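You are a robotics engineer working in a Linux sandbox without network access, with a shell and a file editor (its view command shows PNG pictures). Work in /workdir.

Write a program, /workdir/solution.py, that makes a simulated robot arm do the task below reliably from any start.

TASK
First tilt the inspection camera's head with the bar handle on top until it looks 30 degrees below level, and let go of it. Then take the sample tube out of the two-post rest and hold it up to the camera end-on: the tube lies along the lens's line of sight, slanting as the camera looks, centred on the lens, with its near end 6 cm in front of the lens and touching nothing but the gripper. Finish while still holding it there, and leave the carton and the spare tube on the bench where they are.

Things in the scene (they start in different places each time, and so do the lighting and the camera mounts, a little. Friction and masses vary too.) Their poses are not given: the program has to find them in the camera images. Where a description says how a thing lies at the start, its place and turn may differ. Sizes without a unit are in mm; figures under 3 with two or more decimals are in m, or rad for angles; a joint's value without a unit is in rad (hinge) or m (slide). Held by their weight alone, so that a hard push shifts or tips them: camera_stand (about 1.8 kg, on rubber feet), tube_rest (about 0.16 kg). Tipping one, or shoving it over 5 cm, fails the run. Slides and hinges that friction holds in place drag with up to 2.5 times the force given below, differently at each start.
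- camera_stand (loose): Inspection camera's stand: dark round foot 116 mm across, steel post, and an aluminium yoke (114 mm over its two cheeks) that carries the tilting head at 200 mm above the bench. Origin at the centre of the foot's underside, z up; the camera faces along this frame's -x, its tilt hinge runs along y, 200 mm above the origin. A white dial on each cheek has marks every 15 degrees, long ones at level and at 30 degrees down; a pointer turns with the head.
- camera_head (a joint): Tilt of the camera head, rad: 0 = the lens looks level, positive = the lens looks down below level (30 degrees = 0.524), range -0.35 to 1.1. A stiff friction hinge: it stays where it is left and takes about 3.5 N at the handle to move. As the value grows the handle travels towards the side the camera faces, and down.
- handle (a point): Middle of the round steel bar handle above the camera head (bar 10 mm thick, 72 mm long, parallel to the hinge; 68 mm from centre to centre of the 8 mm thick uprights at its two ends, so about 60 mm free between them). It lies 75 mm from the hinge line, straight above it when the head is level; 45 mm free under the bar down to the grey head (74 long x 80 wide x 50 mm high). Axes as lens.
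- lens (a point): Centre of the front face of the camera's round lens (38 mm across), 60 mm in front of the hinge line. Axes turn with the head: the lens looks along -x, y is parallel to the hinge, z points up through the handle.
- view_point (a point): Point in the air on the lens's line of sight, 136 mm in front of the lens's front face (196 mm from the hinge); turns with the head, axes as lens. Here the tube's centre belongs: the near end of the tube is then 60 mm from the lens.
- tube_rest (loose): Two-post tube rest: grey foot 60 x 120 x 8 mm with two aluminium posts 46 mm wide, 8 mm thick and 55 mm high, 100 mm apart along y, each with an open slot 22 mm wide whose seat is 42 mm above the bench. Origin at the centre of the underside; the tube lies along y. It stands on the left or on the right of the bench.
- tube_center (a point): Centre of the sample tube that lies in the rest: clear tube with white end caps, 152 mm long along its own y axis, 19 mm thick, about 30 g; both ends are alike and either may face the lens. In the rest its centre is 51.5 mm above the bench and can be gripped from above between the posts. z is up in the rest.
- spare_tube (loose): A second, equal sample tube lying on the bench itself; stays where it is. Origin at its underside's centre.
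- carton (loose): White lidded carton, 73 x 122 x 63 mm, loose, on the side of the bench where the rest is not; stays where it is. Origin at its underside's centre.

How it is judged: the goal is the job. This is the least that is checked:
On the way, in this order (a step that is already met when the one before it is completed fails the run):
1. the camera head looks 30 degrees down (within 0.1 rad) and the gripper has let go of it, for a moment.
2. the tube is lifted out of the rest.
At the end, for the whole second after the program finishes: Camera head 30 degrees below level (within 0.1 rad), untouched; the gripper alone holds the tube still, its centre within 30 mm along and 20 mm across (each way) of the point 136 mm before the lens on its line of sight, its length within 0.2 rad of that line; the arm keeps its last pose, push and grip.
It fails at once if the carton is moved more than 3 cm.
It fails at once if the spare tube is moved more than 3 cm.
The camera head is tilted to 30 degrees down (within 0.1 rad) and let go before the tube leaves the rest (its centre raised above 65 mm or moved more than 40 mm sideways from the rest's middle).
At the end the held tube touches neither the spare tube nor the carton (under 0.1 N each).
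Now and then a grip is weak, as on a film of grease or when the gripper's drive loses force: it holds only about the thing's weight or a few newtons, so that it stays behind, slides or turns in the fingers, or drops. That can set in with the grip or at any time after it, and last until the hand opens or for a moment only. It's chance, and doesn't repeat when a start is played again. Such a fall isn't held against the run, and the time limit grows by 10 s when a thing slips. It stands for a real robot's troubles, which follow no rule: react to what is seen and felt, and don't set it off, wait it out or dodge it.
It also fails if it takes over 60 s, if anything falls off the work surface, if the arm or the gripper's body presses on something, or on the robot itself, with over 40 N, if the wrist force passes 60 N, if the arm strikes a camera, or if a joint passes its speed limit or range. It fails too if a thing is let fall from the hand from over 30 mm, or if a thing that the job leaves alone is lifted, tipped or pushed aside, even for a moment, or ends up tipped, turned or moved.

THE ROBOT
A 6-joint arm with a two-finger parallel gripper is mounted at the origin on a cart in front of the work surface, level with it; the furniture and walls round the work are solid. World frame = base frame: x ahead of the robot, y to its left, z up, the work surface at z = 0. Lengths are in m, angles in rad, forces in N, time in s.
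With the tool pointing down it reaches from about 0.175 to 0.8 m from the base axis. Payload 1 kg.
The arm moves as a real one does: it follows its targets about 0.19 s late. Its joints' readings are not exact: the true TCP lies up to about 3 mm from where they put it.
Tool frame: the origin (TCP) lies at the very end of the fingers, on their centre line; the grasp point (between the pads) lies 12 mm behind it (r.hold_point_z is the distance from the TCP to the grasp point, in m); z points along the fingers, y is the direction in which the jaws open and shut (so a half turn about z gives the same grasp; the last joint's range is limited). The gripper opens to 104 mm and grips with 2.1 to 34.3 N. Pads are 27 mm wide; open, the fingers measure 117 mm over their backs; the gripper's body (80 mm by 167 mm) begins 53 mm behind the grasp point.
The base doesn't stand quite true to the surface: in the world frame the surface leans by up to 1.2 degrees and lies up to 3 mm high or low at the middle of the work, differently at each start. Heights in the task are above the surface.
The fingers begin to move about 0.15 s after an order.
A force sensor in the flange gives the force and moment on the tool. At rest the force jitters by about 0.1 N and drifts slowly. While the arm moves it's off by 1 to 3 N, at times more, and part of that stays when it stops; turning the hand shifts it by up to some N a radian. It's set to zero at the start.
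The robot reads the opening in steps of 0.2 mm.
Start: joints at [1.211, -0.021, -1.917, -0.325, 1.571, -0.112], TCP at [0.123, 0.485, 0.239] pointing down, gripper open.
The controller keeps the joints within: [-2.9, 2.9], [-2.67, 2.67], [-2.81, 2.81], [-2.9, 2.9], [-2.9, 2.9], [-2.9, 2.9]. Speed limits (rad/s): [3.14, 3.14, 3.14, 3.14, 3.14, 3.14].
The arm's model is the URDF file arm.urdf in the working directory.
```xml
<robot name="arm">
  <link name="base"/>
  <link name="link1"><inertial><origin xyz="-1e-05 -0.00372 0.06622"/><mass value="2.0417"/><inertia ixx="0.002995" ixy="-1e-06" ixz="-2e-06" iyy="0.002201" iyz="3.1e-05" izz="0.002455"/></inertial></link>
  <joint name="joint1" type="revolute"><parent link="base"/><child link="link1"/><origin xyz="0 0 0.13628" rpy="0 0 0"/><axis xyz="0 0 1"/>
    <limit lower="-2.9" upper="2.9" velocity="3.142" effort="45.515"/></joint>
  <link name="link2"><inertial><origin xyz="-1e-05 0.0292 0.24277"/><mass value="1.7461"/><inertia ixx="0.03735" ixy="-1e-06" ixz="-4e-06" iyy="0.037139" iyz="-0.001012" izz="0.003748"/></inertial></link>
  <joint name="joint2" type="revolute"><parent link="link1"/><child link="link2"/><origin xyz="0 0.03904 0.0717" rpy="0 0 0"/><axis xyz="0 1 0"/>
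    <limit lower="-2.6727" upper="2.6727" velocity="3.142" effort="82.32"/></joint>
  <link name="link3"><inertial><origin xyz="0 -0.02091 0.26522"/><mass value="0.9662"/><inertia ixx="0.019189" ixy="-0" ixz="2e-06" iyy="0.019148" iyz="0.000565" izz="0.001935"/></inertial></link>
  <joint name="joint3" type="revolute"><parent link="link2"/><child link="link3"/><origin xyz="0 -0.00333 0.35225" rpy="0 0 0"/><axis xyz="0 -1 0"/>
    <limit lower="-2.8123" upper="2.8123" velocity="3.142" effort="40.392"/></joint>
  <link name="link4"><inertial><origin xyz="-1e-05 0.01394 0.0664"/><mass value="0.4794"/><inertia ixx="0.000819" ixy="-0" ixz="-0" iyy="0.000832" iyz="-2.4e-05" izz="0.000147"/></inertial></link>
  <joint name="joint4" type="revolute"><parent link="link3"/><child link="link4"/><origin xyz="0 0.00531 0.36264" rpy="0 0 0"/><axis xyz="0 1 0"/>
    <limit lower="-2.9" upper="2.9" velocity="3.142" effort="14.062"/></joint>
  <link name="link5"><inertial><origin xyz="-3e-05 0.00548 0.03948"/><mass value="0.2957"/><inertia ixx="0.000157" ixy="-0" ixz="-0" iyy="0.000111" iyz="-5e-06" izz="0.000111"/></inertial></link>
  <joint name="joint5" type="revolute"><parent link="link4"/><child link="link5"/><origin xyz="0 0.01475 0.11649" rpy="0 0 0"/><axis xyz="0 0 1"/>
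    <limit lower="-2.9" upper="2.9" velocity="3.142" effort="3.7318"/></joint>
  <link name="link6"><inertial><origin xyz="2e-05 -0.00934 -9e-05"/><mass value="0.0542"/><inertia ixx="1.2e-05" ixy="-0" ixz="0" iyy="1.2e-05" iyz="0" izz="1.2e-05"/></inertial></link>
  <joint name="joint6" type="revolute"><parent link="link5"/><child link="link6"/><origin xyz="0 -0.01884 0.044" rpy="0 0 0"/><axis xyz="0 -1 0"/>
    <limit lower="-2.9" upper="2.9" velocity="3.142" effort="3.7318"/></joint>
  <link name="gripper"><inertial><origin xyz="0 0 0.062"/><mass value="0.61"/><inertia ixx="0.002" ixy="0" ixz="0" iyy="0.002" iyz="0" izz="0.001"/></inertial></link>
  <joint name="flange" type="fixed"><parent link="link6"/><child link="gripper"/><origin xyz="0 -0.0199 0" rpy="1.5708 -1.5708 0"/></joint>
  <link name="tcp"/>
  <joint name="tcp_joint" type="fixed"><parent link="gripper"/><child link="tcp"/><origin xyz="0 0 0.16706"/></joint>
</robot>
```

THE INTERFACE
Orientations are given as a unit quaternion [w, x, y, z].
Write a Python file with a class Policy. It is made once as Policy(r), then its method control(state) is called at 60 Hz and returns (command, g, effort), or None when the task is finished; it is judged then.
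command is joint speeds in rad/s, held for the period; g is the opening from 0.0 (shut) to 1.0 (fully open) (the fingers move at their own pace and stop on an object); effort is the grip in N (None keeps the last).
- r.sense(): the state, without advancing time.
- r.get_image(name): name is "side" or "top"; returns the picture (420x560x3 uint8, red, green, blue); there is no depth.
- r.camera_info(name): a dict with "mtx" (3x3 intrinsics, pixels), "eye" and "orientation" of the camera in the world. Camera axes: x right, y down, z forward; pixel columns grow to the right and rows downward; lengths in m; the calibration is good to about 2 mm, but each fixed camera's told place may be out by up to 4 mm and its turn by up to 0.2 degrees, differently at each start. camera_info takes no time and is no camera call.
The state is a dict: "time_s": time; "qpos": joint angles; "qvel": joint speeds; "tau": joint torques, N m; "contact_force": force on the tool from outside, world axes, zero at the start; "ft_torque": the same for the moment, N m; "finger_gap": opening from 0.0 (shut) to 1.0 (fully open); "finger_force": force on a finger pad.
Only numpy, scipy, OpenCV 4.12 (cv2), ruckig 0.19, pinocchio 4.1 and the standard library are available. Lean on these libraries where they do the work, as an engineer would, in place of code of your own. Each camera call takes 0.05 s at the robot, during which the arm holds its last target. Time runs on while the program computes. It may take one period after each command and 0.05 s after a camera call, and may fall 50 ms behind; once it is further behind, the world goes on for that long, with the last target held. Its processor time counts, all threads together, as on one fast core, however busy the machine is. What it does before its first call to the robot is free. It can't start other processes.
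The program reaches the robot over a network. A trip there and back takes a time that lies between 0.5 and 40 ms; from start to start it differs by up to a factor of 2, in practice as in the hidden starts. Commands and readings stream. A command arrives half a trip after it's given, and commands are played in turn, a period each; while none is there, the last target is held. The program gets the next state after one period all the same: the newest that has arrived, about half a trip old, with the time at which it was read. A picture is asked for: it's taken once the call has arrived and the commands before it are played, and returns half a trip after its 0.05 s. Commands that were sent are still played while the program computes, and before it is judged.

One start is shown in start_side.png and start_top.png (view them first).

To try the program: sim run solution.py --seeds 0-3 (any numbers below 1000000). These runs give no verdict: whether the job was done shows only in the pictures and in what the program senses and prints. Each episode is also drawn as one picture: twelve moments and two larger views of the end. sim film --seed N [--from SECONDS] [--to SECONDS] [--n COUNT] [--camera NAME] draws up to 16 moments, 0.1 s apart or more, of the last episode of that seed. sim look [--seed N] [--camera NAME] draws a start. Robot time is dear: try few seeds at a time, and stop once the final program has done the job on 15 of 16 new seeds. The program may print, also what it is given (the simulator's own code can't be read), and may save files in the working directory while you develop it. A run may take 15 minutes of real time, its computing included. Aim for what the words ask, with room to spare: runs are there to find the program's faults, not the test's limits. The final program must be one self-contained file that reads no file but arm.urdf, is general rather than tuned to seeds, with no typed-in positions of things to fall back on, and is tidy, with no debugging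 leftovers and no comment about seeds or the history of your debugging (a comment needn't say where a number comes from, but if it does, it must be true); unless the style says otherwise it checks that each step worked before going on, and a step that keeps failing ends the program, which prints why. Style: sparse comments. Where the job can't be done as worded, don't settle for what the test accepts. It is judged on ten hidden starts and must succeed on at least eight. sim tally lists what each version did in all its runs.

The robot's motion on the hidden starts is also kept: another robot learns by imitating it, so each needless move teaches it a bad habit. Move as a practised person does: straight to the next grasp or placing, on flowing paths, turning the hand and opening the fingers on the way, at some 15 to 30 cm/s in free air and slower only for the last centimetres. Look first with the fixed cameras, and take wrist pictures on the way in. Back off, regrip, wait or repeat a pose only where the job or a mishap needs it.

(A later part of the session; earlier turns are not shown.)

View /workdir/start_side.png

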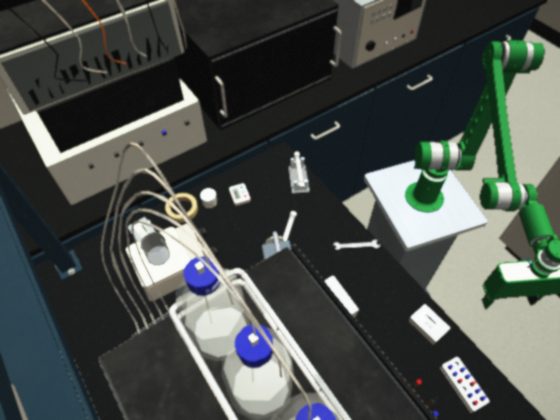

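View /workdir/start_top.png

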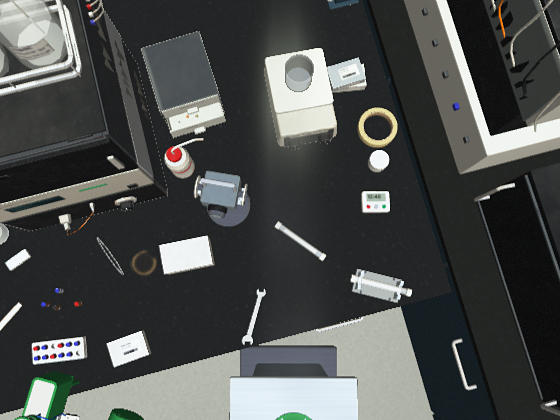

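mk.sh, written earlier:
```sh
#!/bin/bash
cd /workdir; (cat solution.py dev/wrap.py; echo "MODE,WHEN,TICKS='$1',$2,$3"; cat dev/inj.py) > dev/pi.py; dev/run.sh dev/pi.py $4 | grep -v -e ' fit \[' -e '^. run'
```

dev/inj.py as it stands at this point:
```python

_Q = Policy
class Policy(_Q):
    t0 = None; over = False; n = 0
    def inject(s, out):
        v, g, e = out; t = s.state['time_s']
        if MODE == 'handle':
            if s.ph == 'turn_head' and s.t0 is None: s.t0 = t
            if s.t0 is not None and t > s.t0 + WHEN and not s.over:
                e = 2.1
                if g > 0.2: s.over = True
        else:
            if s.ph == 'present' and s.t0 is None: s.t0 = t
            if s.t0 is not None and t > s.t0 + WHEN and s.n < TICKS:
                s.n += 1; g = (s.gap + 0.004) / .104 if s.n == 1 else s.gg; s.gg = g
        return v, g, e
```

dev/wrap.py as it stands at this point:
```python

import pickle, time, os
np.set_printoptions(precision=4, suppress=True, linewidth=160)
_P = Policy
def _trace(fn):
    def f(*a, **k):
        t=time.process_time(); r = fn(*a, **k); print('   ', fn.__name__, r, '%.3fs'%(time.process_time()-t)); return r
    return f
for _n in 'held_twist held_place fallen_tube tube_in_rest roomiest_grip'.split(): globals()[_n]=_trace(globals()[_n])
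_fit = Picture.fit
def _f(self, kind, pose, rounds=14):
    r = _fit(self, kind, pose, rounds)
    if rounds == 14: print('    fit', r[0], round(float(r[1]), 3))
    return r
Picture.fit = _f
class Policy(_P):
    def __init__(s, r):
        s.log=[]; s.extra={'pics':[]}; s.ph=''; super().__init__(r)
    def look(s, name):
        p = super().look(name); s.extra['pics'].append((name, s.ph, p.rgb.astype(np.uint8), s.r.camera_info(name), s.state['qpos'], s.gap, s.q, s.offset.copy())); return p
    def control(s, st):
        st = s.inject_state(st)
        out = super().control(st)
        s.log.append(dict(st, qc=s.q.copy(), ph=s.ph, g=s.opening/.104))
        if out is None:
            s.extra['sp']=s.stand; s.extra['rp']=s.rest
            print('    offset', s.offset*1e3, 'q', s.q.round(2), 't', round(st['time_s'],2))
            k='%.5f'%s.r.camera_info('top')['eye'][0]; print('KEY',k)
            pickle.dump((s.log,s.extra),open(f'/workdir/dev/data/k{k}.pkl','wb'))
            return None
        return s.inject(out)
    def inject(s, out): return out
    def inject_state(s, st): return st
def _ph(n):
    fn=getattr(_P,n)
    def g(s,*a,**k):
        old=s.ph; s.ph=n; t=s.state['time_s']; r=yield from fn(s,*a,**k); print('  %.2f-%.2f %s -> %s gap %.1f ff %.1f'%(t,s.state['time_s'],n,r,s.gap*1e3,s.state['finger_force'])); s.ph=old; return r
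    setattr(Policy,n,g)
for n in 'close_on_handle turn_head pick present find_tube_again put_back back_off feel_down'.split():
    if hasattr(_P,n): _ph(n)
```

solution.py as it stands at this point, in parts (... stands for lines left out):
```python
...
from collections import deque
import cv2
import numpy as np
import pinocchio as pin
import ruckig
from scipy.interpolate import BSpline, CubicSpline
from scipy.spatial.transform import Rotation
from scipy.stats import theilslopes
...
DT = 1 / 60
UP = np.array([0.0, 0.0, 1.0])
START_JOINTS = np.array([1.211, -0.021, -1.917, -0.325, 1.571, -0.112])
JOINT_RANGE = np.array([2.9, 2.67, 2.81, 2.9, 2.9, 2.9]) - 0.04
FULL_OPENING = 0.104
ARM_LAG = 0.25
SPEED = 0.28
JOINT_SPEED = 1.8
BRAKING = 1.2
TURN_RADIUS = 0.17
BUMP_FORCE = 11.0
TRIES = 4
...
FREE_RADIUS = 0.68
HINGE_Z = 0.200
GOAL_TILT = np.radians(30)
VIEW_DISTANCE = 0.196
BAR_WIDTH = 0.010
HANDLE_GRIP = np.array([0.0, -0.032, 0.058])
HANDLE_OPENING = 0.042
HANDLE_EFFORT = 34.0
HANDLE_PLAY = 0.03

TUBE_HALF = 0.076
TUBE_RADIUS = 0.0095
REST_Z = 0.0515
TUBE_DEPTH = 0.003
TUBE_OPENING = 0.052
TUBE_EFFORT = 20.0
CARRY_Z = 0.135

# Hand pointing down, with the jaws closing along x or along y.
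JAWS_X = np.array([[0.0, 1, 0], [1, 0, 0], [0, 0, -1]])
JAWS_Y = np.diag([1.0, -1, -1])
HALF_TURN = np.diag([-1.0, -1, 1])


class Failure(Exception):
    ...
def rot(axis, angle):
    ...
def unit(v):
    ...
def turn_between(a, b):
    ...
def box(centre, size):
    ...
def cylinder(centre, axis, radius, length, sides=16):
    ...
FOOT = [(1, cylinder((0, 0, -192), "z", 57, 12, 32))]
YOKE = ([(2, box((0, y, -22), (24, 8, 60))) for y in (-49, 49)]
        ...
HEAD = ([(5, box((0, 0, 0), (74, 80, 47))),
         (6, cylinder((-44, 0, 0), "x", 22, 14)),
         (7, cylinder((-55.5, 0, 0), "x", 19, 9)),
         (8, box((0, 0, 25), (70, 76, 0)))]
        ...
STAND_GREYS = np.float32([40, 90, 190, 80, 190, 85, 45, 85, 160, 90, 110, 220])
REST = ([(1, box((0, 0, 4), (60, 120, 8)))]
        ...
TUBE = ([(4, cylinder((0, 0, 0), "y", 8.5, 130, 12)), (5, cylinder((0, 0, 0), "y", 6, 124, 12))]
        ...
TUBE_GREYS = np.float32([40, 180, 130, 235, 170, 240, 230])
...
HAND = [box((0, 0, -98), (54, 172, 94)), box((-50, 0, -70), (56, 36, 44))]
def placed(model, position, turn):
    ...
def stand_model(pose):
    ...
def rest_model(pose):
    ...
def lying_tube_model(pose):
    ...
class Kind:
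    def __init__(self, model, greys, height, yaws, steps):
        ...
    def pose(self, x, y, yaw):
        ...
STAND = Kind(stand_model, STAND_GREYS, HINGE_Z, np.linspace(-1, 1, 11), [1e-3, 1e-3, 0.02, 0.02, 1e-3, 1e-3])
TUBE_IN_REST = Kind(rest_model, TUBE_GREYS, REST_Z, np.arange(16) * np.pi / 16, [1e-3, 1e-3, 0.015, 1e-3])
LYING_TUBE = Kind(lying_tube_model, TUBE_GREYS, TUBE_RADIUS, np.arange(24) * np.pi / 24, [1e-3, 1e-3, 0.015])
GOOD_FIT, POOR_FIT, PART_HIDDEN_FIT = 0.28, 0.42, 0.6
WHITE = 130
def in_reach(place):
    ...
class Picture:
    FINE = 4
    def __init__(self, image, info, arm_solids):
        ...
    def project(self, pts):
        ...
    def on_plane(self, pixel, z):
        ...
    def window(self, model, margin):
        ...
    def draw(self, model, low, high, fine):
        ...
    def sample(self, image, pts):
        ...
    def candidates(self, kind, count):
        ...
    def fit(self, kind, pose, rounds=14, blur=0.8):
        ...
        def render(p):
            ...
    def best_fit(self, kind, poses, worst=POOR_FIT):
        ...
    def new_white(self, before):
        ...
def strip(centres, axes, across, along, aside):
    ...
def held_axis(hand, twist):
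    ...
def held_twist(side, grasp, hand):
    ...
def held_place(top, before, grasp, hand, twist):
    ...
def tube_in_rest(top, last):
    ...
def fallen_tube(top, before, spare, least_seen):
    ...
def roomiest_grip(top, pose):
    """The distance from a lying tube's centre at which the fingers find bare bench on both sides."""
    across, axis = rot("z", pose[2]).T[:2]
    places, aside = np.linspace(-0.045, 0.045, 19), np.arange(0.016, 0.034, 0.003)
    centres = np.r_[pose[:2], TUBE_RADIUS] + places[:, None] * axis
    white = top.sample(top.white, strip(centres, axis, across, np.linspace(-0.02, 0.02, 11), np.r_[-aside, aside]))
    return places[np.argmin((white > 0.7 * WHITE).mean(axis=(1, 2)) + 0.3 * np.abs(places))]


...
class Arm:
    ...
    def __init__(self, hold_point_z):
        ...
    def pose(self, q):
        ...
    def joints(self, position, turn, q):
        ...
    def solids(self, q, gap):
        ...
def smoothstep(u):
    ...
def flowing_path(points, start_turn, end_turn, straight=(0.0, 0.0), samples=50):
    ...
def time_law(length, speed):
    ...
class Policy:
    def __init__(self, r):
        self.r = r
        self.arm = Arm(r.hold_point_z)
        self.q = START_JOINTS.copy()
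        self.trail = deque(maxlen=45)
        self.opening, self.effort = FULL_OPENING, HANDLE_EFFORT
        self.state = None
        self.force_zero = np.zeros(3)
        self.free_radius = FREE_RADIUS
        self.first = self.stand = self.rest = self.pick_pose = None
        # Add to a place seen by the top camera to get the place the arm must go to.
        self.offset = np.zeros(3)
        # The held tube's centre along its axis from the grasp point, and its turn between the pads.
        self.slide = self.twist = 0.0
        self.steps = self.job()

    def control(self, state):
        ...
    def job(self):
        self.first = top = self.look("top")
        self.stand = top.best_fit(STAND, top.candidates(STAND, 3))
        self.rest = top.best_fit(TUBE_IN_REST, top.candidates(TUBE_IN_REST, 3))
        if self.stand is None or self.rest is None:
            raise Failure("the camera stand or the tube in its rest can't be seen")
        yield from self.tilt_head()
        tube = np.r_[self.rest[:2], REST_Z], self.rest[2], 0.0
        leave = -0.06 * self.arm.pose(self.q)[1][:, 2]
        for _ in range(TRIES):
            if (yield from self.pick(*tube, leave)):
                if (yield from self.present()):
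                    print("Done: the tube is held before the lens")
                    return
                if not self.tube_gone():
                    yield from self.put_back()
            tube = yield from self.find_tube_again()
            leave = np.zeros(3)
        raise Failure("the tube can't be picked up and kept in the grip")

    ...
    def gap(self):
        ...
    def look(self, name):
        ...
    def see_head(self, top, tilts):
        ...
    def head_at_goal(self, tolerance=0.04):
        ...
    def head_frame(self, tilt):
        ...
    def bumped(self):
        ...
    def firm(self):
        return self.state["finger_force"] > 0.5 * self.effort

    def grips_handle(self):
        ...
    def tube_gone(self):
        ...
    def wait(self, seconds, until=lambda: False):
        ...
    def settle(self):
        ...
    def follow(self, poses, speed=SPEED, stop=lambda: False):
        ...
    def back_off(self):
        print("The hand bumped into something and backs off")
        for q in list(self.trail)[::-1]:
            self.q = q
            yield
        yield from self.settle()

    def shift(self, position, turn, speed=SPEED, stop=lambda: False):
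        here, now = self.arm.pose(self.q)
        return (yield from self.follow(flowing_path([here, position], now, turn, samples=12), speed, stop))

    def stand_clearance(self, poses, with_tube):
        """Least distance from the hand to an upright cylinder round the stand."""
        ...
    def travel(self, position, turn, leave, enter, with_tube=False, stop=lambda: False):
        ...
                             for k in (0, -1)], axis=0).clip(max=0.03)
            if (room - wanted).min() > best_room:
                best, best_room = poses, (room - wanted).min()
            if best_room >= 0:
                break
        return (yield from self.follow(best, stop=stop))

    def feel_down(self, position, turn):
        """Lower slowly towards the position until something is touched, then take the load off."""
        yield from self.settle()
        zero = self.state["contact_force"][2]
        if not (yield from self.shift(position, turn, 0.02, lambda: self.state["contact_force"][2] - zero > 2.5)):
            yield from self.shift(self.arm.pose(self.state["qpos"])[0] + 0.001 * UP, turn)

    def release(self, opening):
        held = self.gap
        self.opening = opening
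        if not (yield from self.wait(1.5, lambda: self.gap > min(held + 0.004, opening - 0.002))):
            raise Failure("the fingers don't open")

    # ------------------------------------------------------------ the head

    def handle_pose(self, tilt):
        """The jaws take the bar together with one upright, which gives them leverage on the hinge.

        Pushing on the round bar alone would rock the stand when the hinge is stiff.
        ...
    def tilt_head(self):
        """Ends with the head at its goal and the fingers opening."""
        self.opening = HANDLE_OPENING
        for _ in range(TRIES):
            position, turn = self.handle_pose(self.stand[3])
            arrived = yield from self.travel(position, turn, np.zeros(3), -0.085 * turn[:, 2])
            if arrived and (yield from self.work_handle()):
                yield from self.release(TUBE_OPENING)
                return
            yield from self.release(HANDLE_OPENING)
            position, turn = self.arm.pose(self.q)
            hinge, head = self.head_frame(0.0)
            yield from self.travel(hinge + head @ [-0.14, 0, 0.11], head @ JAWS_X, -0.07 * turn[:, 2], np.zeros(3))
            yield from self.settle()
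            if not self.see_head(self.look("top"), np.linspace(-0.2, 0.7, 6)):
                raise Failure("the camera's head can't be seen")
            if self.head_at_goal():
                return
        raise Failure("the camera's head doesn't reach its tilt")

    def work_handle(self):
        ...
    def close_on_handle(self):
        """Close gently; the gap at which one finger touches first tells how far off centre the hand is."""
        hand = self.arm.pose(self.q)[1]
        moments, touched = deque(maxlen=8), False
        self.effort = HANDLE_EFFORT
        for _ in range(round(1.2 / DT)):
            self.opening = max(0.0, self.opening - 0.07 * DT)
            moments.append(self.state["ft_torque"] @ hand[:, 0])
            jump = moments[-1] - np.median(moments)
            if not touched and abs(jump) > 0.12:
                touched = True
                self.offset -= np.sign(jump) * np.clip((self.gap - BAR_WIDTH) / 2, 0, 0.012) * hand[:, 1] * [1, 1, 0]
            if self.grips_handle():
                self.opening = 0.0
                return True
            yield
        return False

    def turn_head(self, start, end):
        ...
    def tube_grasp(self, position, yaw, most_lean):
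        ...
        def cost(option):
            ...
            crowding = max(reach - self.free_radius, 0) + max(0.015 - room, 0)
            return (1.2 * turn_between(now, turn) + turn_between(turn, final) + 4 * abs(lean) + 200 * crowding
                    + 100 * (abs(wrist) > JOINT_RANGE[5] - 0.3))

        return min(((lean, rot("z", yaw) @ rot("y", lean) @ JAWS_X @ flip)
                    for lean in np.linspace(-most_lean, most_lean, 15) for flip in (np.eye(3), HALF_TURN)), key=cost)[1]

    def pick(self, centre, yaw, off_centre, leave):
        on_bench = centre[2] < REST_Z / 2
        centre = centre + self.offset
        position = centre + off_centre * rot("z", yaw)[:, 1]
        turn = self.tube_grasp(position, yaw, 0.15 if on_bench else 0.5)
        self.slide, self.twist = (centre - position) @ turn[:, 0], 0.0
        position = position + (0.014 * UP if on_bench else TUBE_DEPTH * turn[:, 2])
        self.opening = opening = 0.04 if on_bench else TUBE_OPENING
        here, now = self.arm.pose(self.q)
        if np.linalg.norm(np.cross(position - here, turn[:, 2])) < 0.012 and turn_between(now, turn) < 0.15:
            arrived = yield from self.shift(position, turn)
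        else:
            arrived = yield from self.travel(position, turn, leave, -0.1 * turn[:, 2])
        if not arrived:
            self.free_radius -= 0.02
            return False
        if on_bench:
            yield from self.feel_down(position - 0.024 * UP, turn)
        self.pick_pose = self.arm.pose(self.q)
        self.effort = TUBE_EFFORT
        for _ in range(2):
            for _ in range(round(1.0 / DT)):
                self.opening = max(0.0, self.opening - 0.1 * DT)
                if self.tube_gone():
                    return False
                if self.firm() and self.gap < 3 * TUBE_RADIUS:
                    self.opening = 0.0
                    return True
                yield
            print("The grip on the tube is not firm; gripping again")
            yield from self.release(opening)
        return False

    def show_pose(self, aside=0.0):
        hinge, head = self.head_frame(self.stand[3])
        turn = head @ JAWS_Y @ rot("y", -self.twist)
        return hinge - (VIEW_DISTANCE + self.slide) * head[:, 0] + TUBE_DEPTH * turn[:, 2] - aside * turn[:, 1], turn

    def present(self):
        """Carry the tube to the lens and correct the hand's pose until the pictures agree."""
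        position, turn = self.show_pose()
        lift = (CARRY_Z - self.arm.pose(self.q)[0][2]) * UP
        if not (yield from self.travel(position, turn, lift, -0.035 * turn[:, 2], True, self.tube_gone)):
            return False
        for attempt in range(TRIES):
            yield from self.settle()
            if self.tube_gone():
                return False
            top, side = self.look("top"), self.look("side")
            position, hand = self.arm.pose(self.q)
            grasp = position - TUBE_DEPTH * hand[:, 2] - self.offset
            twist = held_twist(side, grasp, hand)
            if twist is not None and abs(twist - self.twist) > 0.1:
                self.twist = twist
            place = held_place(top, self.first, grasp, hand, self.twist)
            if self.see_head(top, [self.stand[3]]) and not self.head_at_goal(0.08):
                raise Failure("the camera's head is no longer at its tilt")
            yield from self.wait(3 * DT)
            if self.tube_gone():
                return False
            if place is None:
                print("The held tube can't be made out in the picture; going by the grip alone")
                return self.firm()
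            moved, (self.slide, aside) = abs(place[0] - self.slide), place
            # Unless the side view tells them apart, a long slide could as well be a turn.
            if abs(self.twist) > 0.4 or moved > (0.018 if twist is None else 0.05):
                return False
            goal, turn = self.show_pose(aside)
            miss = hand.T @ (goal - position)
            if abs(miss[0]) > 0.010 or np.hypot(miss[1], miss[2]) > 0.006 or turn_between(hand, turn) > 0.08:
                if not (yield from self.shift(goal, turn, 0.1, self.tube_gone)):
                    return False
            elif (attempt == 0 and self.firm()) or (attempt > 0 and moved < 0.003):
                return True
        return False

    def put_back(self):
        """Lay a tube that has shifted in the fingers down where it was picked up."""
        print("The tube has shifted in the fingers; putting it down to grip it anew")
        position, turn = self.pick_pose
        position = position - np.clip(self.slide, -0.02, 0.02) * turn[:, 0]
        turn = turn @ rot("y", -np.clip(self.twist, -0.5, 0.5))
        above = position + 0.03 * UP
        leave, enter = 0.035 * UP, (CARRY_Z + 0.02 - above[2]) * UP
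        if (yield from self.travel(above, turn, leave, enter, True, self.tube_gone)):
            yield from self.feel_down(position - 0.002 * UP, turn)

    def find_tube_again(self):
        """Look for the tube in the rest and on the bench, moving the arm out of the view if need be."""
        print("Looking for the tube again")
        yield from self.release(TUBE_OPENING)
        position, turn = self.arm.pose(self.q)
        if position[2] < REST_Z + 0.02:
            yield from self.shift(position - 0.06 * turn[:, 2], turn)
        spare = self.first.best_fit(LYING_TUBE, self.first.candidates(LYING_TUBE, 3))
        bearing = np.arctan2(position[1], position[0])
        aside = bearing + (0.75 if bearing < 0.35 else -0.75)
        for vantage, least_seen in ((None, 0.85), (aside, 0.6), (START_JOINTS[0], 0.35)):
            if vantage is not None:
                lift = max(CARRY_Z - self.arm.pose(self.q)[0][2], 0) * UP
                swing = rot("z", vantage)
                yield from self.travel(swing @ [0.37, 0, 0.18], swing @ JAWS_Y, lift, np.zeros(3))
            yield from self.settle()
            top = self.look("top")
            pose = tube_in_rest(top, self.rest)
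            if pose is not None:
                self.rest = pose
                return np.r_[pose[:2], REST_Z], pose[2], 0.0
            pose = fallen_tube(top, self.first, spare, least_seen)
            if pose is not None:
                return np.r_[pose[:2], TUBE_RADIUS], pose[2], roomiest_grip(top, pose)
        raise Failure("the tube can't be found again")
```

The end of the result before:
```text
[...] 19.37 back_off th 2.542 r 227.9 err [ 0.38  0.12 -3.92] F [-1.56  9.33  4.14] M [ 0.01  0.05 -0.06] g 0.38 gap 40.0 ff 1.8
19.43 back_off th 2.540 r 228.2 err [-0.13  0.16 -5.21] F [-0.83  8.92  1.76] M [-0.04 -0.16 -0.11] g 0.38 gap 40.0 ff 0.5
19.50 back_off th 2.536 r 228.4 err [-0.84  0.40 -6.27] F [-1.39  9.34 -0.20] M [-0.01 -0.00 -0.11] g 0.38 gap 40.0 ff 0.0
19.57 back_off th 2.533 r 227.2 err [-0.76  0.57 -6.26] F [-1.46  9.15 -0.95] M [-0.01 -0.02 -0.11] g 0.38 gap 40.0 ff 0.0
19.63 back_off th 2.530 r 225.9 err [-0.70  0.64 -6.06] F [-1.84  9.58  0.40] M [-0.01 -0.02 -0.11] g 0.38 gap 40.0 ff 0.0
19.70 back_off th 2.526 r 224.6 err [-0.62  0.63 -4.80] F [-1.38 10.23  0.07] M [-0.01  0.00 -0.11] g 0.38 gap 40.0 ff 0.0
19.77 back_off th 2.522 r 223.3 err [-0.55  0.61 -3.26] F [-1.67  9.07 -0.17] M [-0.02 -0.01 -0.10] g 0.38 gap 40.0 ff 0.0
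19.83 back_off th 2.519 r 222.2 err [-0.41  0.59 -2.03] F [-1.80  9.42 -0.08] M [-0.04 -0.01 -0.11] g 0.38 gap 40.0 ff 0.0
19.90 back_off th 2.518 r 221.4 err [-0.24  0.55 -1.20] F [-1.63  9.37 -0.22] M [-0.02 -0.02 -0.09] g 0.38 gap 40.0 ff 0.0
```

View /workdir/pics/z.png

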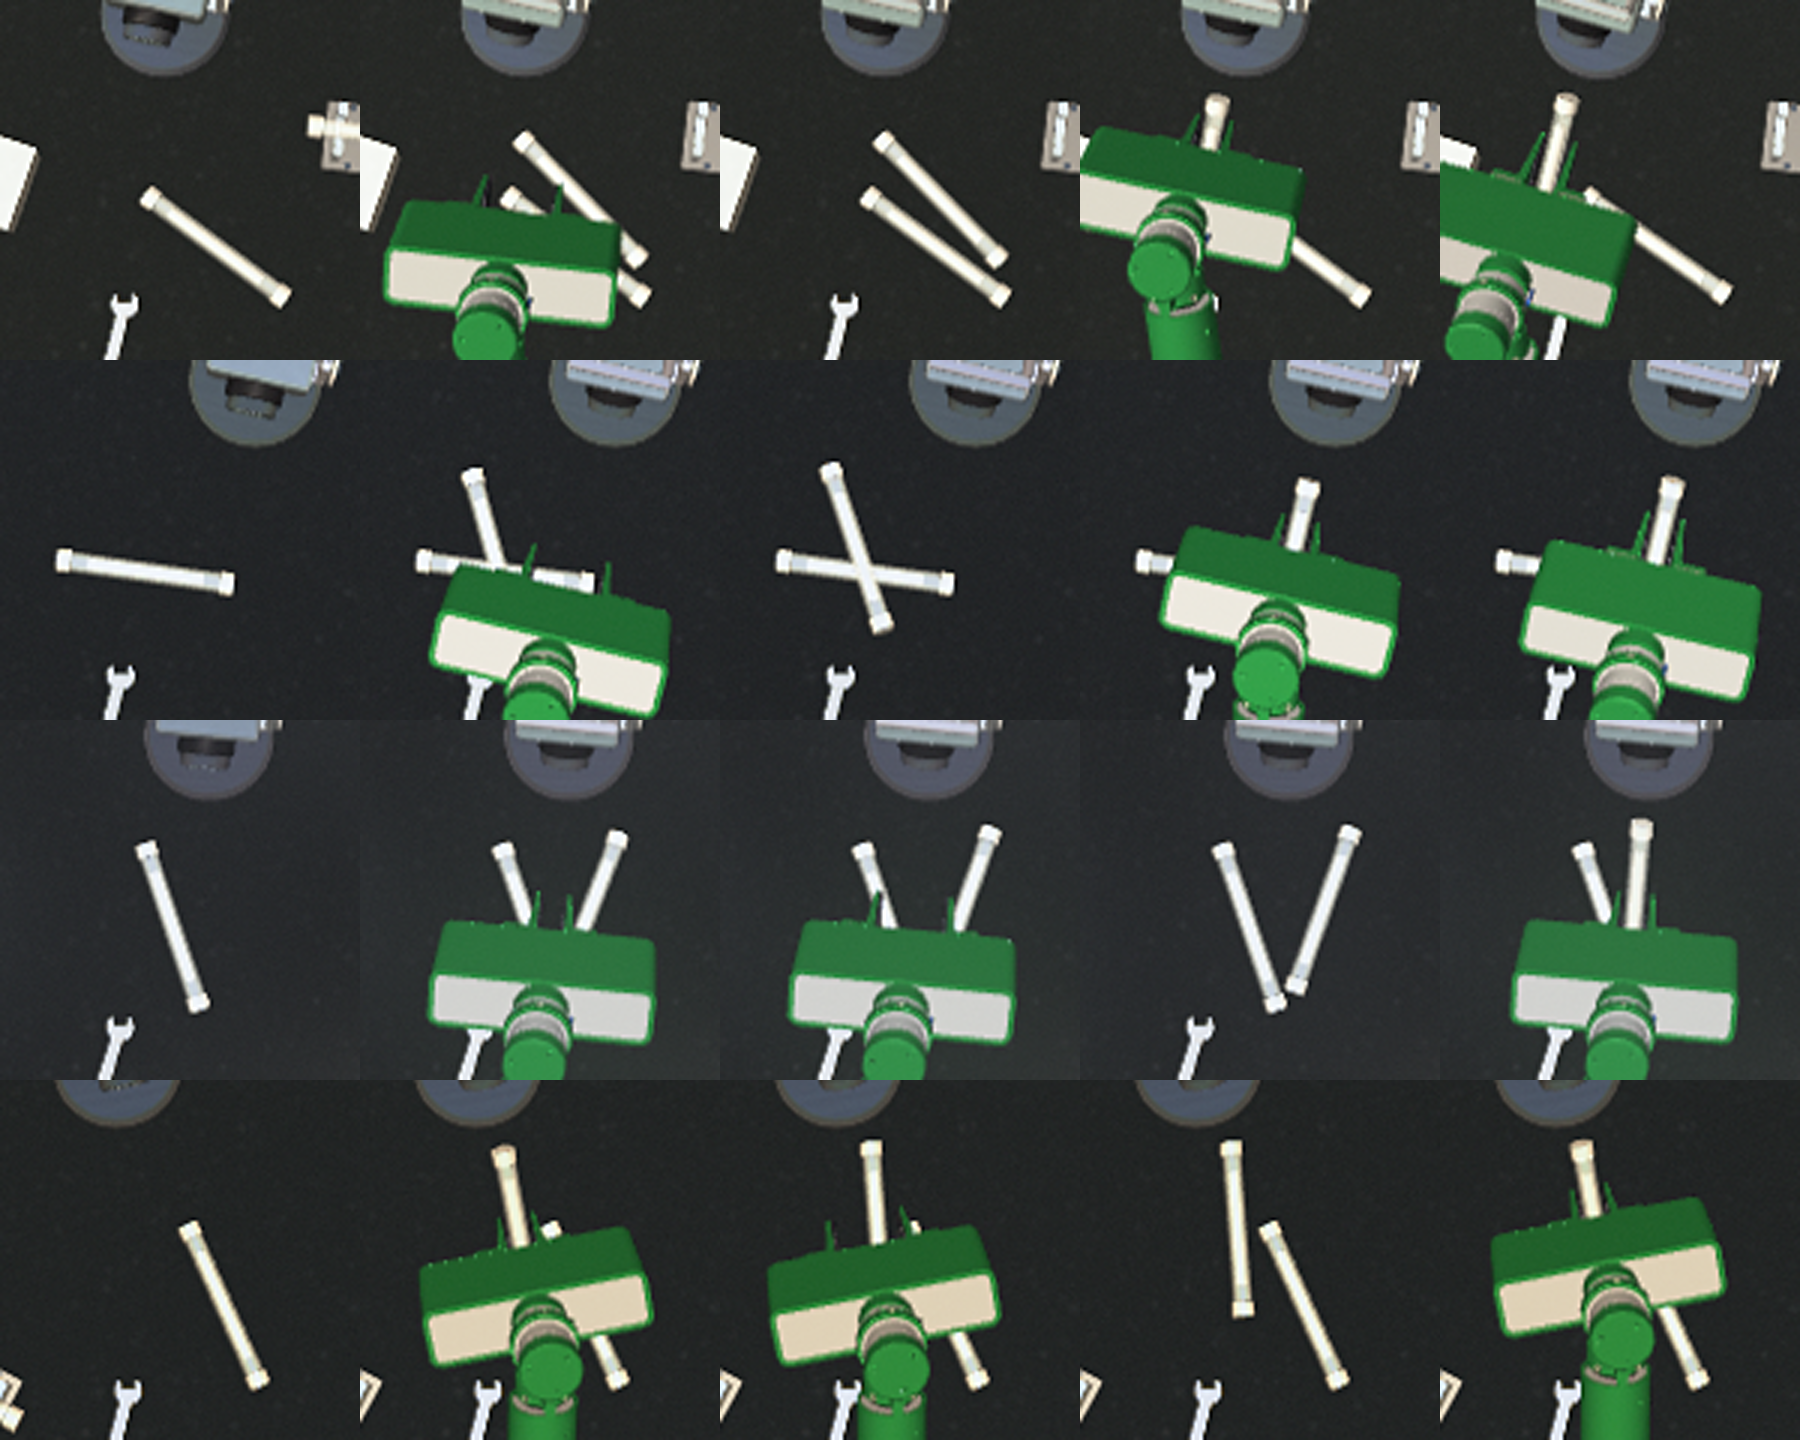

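```bash
cd /workdir; python3 - <<'E'
s=open('solution.py').read()
def rep(a,b):
    global s
    assert s.count(a)==1,(a,s.count(a)); s=s.replace(a,b)
def cut(a,b,new):
    global s
    i=s.index(a);j=s.index(b,i);s=s[:i]+new+s[j:]
rep("self.first = self.stand = self.rest = self.pick_pose = None","self.first = self.stand = self.rest = self.picked_at = None")
rep('''        # Add to a place seen by the top camera to get the place the arm must go to.
        self.offset = np.zeros(3)
        # The held tube's centre along its axis from the grasp point, and its turn between the pads.
        self.slide = self.twist = 0.0
''','''        # Add to a place seen by the top camera to get the place the arm must go to.
        self.offset = np.zeros(3)
        self.handle_offsets = []
        # The held tube: its centre along its axis from the grasp point and behind it, and its turn between the pads.
        self.slide = self.depth = self.twist = 0.0
''')
rep('''        yield from self.tilt_head()
''','''        yield from self.tilt_head()
        if self.handle_offsets:
            self.offset = self.handle_offsets[0]
''')
rep('''                self.offset -= np.sign(jump) * np.clip((self.gap - BAR_WIDTH) / 2, 0, 0.012) * hand[:, 1] * [1, 1, 0]
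            if self.grips_handle():
''','''                error = np.sign(jump) * np.clip((self.gap - BAR_WIDTH) / 2, 0, 0.012)
                self.offset = self.offset - error * hand[:, 1] * [1, 1, 0]
            if self.grips_handle():
                self.handle_offsets.append(self.offset)
''')
rep("            leave = np.zeros(3)\n","            leave = self.way_up()\n")
rep("> 0.5 * self.effort","> 0.7 * self.effort")
rep("    def shift(self",'''    def way_up(self):
        rise = CARRY_Z - self.arm.pose(self.q)[0][2]
        return rise * UP if rise > 0.02 else np.zeros(3)

    def shift(self''')
cut("    def feel_down","    def release",'''    def feel_down(self, position, turn):
        """Lower slowly to the position. Returns True if the fingers touched down first and were eased off."""
        yield from self.settle()
        zero = self.state["contact_force"][2]
        if (yield from self.shift(position, turn, 0.008, lambda: self.state["contact_force"][2] - zero > 2.5)):
            return False
        eased = self.arm.joints(self.arm.pose(self.state["qpos"])[0] + 0.0015 * UP, turn, self.q)
        for q in np.linspace(self.q, eased, 6):
            self.q = q
            yield
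        yield from self.settle()
        return True

''')
cut("    def pick(self","    def find_tube_again",'''    def pick(self, centre, yaw, off_centre, leave):
        on_bench = centre[2] < REST_Z / 2
        centre = centre + self.offset
        aim = centre + off_centre * rot("z", yaw)[:, 1]
        turn = self.tube_grasp(aim, yaw, 0.0 if on_bench else 0.5)
        self.slide, self.twist = (centre - aim) @ turn[:, 0], 0.0
        self.depth = TUBE_RADIUS - self.arm.hold - 0.004 if on_bench else TUBE_DEPTH
        position = aim + self.depth * turn[:, 2]
        above = position + 0.008 * UP * on_bench
        self.opening = opening = 0.04 if on_bench else TUBE_OPENING
        here, now = self.arm.pose(self.q)
        if np.linalg.norm(np.cross(above - here, turn[:, 2])) < 0.012 and turn_between(now, turn) < 0.15:
            arrived = yield from self.shift(above, turn)
        else:
            arrived = yield from self.travel(above, turn, leave, -0.085 * turn[:, 2])
        if not arrived:
            self.free_radius -= 0.02
            return False
        if on_bench and (yield from self.feel_down(position, turn)):
            self.depth += 0.003
        self.picked_at = *self.arm.pose(self.q), self.slide
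        self.effort = TUBE_EFFORT
        for _ in range(2):
            for _ in range(round(0.9 / DT)):
                self.opening = max(0.0, self.opening - 0.1 * DT)
                if self.tube_gone():
                    return False
                if self.firm() and self.gap < 3 * TUBE_RADIUS:
                    self.opening = 0.0
                    return True
                yield
            print("The grip on the tube is not firm; gripping again")
            yield from self.release(opening)
        return False

    def over_pick_place(self):
        return np.linalg.norm((self.arm.pose(self.q)[0] - self.picked_at[0])[:2]) < 0.006

    def show_pose(self, aside=0.0):
        hinge, head = self.head_frame(self.stand[3])
        turn = head @ JAWS_Y @ rot("y", -self.twist)
        return hinge - (VIEW_DISTANCE + self.slide) * head[:, 0] + self.depth * turn[:, 2] - aside * turn[:, 1], turn

    def present(self):
        """Carry the tube to the lens and correct the hand's pose until the pictures agree."""
        def slipping():
            return self.tube_gone() or (self.state["finger_force"] < LEAST_GRIP and self.over_pick_place())

        position, turn = self.show_pose()
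        if not (yield from self.travel(position, turn, self.way_up(), -0.035 * turn[:, 2], True, slipping)):
            return False
        for attempt in range(TRIES):
            yield from self.settle()
            if self.tube_gone():
                return False
            top, side = self.look("top"), self.look("side")
            position, hand = self.arm.pose(self.q)
            grasp = position - self.depth * hand[:, 2] - self.offset
            twist = held_twist(side, grasp, hand)
            if twist is not None and abs(twist - self.twist) > 0.1:
                self.twist = twist
            place = held_place(top, self.first, grasp, hand, self.twist)
            if self.see_head(top, [self.stand[3]]) and not self.head_at_goal(0.08):
                raise Failure("the camera's head is no longer at its tilt")
            yield from self.wait(3 * DT)
            if self.tube_gone() or self.state["finger_force"] < LEAST_GRIP:
                return False
            if place is None:
                print("The held tube can't be made out in the picture; going by the grip alone")
                return self.firm()
            moved, (self.slide, aside) = abs(place[0] - self.slide), place
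            # Unless the side view tells them apart, a long slide could as well be a turn.
            if abs(self.twist) > 0.4 or moved > (0.018 if twist is None else 0.04):
                return False
            goal, turn = self.show_pose(aside)
            miss = hand.T @ (goal - position)
            if abs(miss[0]) > 0.010 or np.hypot(miss[1], miss[2]) > 0.006 or turn_between(hand, turn) > 0.08:
                if not (yield from self.shift(goal, turn, 0.1, self.tube_gone)):
                    return False
            elif (attempt == 0 and self.firm()) or (attempt > 0 and moved < 0.003):
                return True
        return False

    def put_back(self):
        """Lay a poorly held tube down where it was picked up, with a light grip that lets it level out."""
        print("The tube is not held properly; putting it down to grip it anew")
        position, turn, slide = self.picked_at
        position = position - np.clip(self.slide - slide, -0.025, 0.025) * turn[:, 0]
        arrived = self.over_pick_place()
        if not arrived:
            arrived = yield from self.travel(position + 0.07 * UP, turn, 0.04 * UP, 0.04 * UP, True, self.tube_gone)
        if arrived:
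            self.effort = LIGHT_EFFORT
            arrived = yield from self.shift(position, turn, 0.06, self.tube_gone)
            yield from self.settle()
        if not arrived and not self.tube_gone():
            raise Failure("something is in the way of putting the tube down")

''')
rep('''        position, turn = self.arm.pose(self.q)
        if position[2] < REST_Z + 0.02:
            yield from self.shift(position - 0.06 * turn[:, 2], turn)
        spare''','''        position = self.arm.pose(self.q)[0]
        spare''')
rep('''                lift = max(CARRY_Z - self.arm.pose(self.q)[0][2], 0) * UP
''','')
rep("swing @ JAWS_Y, lift, np","swing @ JAWS_Y, self.way_up(), np")
rep("TUBE_EFFORT = 20.0\n","TUBE_EFFORT = 20.0\nLIGHT_EFFORT = 5.0\nLEAST_GRIP = 2.5\n")
rep("np.linspace(-0.045, 0.045, 19)","np.linspace(-0.04, 0.04, 17)")
open('solution.py','w').write(s)
s=open('dev/inj.py').read()
s=s.replace("        else:\n","""        elif MODE == 'feel':
            pass
        else:
""")
s=s.replace("    def inject(s","""    def inject_state(s, st):
        if MODE == 'feel':
            if s.ph == 'present' and s.t0 is None: s.t0 = st['time_s']
            if s.t0 is not None and st['time_s'] > s.t0 + WHEN and not s.over:
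                st = dict(st, finger_force=min(1.0, st['finger_force']))
                if s.opening > 0.02: s.over = True
        return st
    def inject(s""")
open('dev/inj.py','w').write(s)
E
dev/mk.sh feel 0.25 0 1; dev/mk.sh feel 1.5 0 0,9; dev/mk.sh tube 1.2 12 2,4;  dev/mk.sh tube 0.6 12 10,11,14
```

```text
seed 1: ran (20.53 s, 0.2 s of it while the program computed)
  peaks (forces smoothed over 0.04 s; joint_speed as a share of its limit): {'wrist_N': 3.58, 'joint_speed': 0.5}
  printed:
      3.48-4.17 close_on_handle -> True gap 8.4 ff 34.2
      4.17-5.88 turn_head -> True gap 8.4 ff 34.0
      6.17-9.03 pick -> True gap 18.7 ff 19.1
      9.03-9.41 present -> False gap 18.7 ff 1.0
    The tube is not held properly; putting it down to grip it anew
      9.41-10.21 put_back -> None gap 18.9 ff 1.0
    Looking for the tube again
        tube_in_rest None 0.017s
        fallen_tube None 0.004s
        tube_in_rest [ 0.4718 -0.2181 -0.051  -0.0016] 0.021s
      10.21-13.38 find_tube_again -> (array([ 0.4718, -0.2181,  0.0515]), np.float64(-0.05096745880416421), 0.0) gap 52.0 ff 0.0
      13.38-16.40 pick -> True gap 18.7 ff 19.5
        held_twist -0.007900746149727966 0.026s
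        held_place (np.float64(-0.005298512277992814), np.float64(-0.0049851191512856365)) 0.024s
      16.40-19.21 present -> True gap 18.7 ff 20.0
    Done: the tube is held before the lens
        offset [0.1375 0.0374 0.    ] q [-0.11  0.39 -2.47 -1.79  1.76 -0.33] t 19.21
seed 1 drawn, picture: /workdir/pics/film_55_1.png
seed 0: ran (23.09 s, 0.31 s of it while the program computed)
  peaks (forces smoothed over 0.04 s; joint_speed as a share of its limit): {'wrist_N': 6.65, 'joint_speed': 0.37}
  printed:
      3.75-4.47 close_on_handle -> True gap 8.4 ff 34.2
      4.47-5.90 turn_head -> True gap 8.4 ff 34.0
      6.23-9.33 pick -> True gap 24.0 ff 20.2
        held_twist -0.0009004028099315886 0.033s
        held_place (np.float64(-0.006449798107074545), np.float64(-0.0017558778466107928)) 0.032s
      9.33-12.78 present -> False gap 23.8 ff 1.0
    The tube is not held properly; putting it down to grip it anew
      12.78-17.07 put_back -> None gap 24.4 ff 1.0
    Looking for the tube again
        tube_in_rest [ 0.542   0.3123  0.2108 -0.0033] 0.009s
      17.07-17.55 find_tube_again -> (array([0.542 , 0.3123, 0.0515]), np.float64(0.21079964278472424), 0.0) gap 51.8 ff 0.0
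      17.55-18.36 pick -> True gap 24.0 ff 20.2
        held_twist 0.0352864186287431 0.030s
        held_place (np.float64(-0.006602204773532949), np.float64(-0.0016180628056470599)) 0.016s
      18.36-21.75 present -> True gap 23.8 ff 20.0
    Done: the tube is held before the lens
        offset [-3.482   1.0611  0.    ] q [-0.09  0.36 -2.45 -1.74  1.47  0.18] t 21.75
seed 9: ran (21.14 s, 0.38 s of it while the program computed)
  peaks (forces smoothed over 0.04 s; joint_speed as a share of its limit): {'wrist_N': 7.41, 'joint_speed': 0.47}
  printed:
      3.59-4.31 close_on_handle -> True gap 8.4 ff 34.2
      4.31-5.81 turn_head -> True gap 8.2 ff 34.1
      6.18-8.97 pick -> True gap 18.7 ff 19.4
        held_twist 0.010194044576701177 0.032s
        held_place (np.float64(0.0015780001906169668), np.float64(0.003990595923103822)) 0.028s
      8.97-11.75 present -> False gap 18.7 ff 1.0
    The tube is not held properly; putting it down to grip it anew
      11.75-15.47 put_back -> None gap 18.9 ff 1.0
    Looking for the tube again
        tube_in_rest [ 0.486  -0.248   2.8004 -0.0039] 0.013s
      15.47-15.95 find_tube_again -> (array([ 0.486 , -0.248 ,  0.0515]), np.float64(2.8003967113811146), 0.0) gap 51.8 ff 0.0
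      15.95-16.97 pick -> True gap 18.9 ff 20.1
        held_twist 0.0031411884250916243 0.031s
        held_place (np.float64(0.0016562229762829448), np.float64(0.0028798975808735027)) 0.032s
      16.97-19.80 present -> True gap 18.9 ff 19.9
    Done: the tube is held before the lens
        offset [-4.7316 -0.781   0.    ] q [-0.21  0.32 -2.54 -1.78  1.75 -0.32] t 19.8
seed 0 drawn, picture: /workdir/pics/film_57_0.png
seed 9 drawn, picture: /workdir/pics/film_57_9.png
seed 2: ran (19.42 s, 0.59 s of it while the program computed)
  peaks (forces smoothed over 0.04 s; joint_speed as a share of its limit): {'wrist_N': 8.16, 'joint_speed': 0.56}
  printed:
      3.46-4.17 close_on_handle -> True gap 8.4 ff 34.2
      4.17-5.71 turn_head -> True gap 8.4 ff 34.0
      6.11-8.69 pick -> True gap 18.9 ff 19.3
      8.69-10.61 present -> False gap 0.4 ff 0.0
    Looking for the tube again
        tube_in_rest None 0.068s
        fallen_tube None 0.111s
        tube_in_rest None 0.071s
        fallen_tube [ 0.4648 -0.026   1.9329] 0.128s
        roomiest_grip 0.0 0.000s
      10.61-13.62 find_tube_again -> (array([ 0.4648, -0.026 ,  0.0095]), np.float64(1.9328680810948888), np.float64(0.0)) gap 52.0 ff 0.0
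      16.23-17.63 feel_down -> False gap 40.0 ff 0.0
      13.62-18.08 pick -> True gap 18.7 ff 20.0
    Stopped: a pose is out of the arm's reach
        offset [-3.5498  0.8937  0.    ] q [-0.18  0.39 -2.28 -1.1   1.57 -0.54] t 18.08
seed 4: ran (24.45 s, 0.96 s of it while the program computed)
  peaks (forces smoothed over 0.04 s; joint_speed as a share of its limit): {'wrist_N': 5.26, 'joint_speed': 0.52}
  printed:
      3.64-4.36 close_on_handle -> True gap 8.4 ff 34.2
      4.36-5.91 turn_head -> True gap 8.2 ff 34.0
      6.34-9.89 pick -> True gap 18.7 ff 19.1
      9.89-11.74 present -> False gap 0.4 ff 0.0
    Looking for the tube again
        tube_in_rest None 0.167s
        fallen_tube None 0.076s
        tube_in_rest None 0.165s
        fallen_tube [0.4644 0.0637 1.7434] 0.124s
        roomiest_grip -0.025 0.000s
      11.74-14.82 find_tube_again -> (array([0.4644, 0.0637, 0.0095]), np.float64(1.743449784691145), np.float64(-0.025)) gap 52.0 ff 0.0
      17.32-18.68 feel_down -> False gap 40.0 ff 0.0
      14.82-19.13 pick -> True gap 18.9 ff 19.8
        held_twist -0.11125016063242171 0.024s
        held_place (np.float64(-0.03622747432201562), np.float64(-0.0023100975792749038)) 0.028s
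        held_twist -0.03349712640572794 0.022s
        held_place (np.float64(-0.03748236300777777), np.float64(-0.0019253675006875237)) 0.016s
      19.13-23.11 present -> True gap 18.7 ff 20.0
    Done: the tube is held before the lens
        offset [ 1.8876 -0.4907  0.    ] q [-0.08  0.33 -2.48 -1.85  1.47  0.15] t 23.11
seed 2 drawn, picture: /workdir/pics/film_59_2.png
seed 4 drawn, picture: /workdir/pics/film_59_4.png
seed 10: ran (25.37 s, 0.78 s of it while the program computed)
  peaks (forces smoothed over 0.04 s; joint_speed as a share of its limit): {'wrist_N': 8.71, 'joint_speed': 0.37}
  printed:
      3.48-4.17 close_on_handle -> True gap 8.4 ff 34.2
      4.17-5.74 turn_head -> True gap 8.4 ff 34.0
      6.04-8.89 pick -> True gap 18.7 ff 19.6
      8.89-10.19 present -> False gap 0.4 ff 0.0
    Looking for the tube again
        tube_in_rest None 0.100s
        fallen_tube None 0.051s
        tube_in_rest None 0.099s
        fallen_tube None 0.056s
        tube_in_rest None 0.103s
        fallen_tube [0.4164 0.2219 2.3562] 0.084s
        roomiest_grip -0.04 0.000s
      10.19-16.58 find_tube_again -> (array([0.4164, 0.2219, 0.0095]), np.float64(2.356194490192345), np.float64(-0.04)) gap 52.0 ff 0.0
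      19.01-19.88 feel_down -> True gap 40.0 ff 1.5
      16.58-20.27 pick -> True gap 21.7 ff 20.0
        held_twist None 0.011s
        held_place (np.float64(-0.05124081434817808), np.float64(-0.003406897656271235)) 0.032s
        held_twist None 0.012s
        held_place None 0.028s
    The held tube can't be made out in the picture; going by the grip alone
      20.27-24.05 present -> True gap 21.7 ff 19.4
    Done: the tube is held before the lens
        offset [-0.1397  0.0301  0.    ] q [ 0.03  0.29 -2.41 -1.65  1.45  0.2 ] t 24.05
seed 11: ran (21.89 s, 0.81 s of it while the program computed)
  peaks (forces smoothed over 0.04 s; joint_speed as a share of its limit): {'wrist_N': 4.93, 'joint_speed': 0.51}
  printed:
      3.38-4.10 close_on_handle -> True gap 8.4 ff 34.3
      4.10-5.87 turn_head -> True gap 8.2 ff 34.0
      6.25-9.50 pick -> True gap 18.7 ff 19.0
      9.50-10.82 present -> False gap 0.4 ff 0.0
    Looking for the tube again
        tube_in_rest None 0.137s
        fallen_tube None 0.052s
        tube_in_rest None 0.167s
        fallen_tube [0.3963 0.2368 0.9417] 0.164s
        roomiest_grip 0.0 0.000s
      10.82-13.68 find_tube_again -> (array([0.3963, 0.2368, 0.0095]), np.float64(0.9417433074043823), np.float64(0.0)) gap 52.0 ff 0.0
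      16.38-17.79 feel_down -> False gap 40.0 ff 0.0
      13.68-18.24 pick -> True gap 18.7 ff 20.1
        held_twist 0.02901774425591161 0.031s
        held_place (np.float64(-0.000720495297693798), np.float64(0.0038059423288937214)) 0.028s
      18.24-20.55 present -> True gap 18.7 ff 20.0
    Done: the tube is held before the lens
        offset [ 2.9556 -0.8614  0.    ] q [ 0.26  0.3  -2.51 -1.71  1.3   0.49] t 20.55
seed 14: ran (35.31 s, 2.6 s of it while the program computed)
  peaks (forces smoothed over 0.04 s; joint_speed as a share of its limit): {'wrist_N': 58.38, 'joint_speed': 0.52}
  printed:
      3.71-4.42 close_on_handle -> True gap 8.4 ff 34.2
      4.42-5.89 turn_head -> True gap 8.4 ff 34.0
      6.22-8.72 pick -> True gap 18.7 ff 19.1
      8.72-9.79 present -> False gap 14.7 ff 0.0
    Looking for the tube again
        tube_in_rest None 0.138s
        fallen_tube None 0.072s
        tube_in_rest None 0.103s
        fallen_tube None 0.080s
        tube_in_rest None 0.102s
        fallen_tube [ 0.4896 -0.1026  0.2094] 0.116s
        roomiest_grip 0.04 0.000s
      9.79-15.12 find_tube_again -> (array([ 0.4896, -0.1026,  0.0095]), np.float64(0.20943951023931953), np.float64(0.04)) gap 52.0 ff 0.0
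    The hand bumped into something and backs off
      18.12-19.36 back_off -> None gap 40.0 ff 0.0
      15.12-19.36 pick -> False gap 40.0 ff 0.0
    Looking for the tube again
        tube_in_rest None 0.155s
        fallen_tube None 0.096s
        tube_in_rest None 0.156s
        fallen_tube None 0.092s
        tube_in_rest None 0.183s
        fallen_tube [ 0.4921 -0.1079  0.3142] 0.120s
        roomiest_grip 0.04 0.000s
      19.36-24.31 find_tube_again -> (array([ 0.4921, -0.1079,  0.0095]), np.float64(0.3141592653589793), np.float64(0.04)) gap 52.0 ff 0.0
    The hand bumped into something and backs off
      27.36-28.59 back_off -> None gap 40.0 ff 0.0
      24.31-28.59 pick -> False gap 40.0 ff 0.0
    Looking for the tube again
        tube_in_rest None 0.158s
        fallen_tube None 0.160s
        tube_in_rest None 0.149s
        fallen_tube None 0.152s
        tube_in_rest None 0.155s
        fallen_tube None 0.160s
    Stopped: the tube can't be found again
        offset [0. 0. 0.] q [ 1.06 -0.34 -2.39 -0.48  1.57 -0.15] t 33.61
seed 10 drawn, picture: /workdir/pics/film_62_10.png
seed 11 drawn, picture: /workdir/pics/film_62_11.png
seed 14 drawn, picture: /workdir/pics/film_62_14.png
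```

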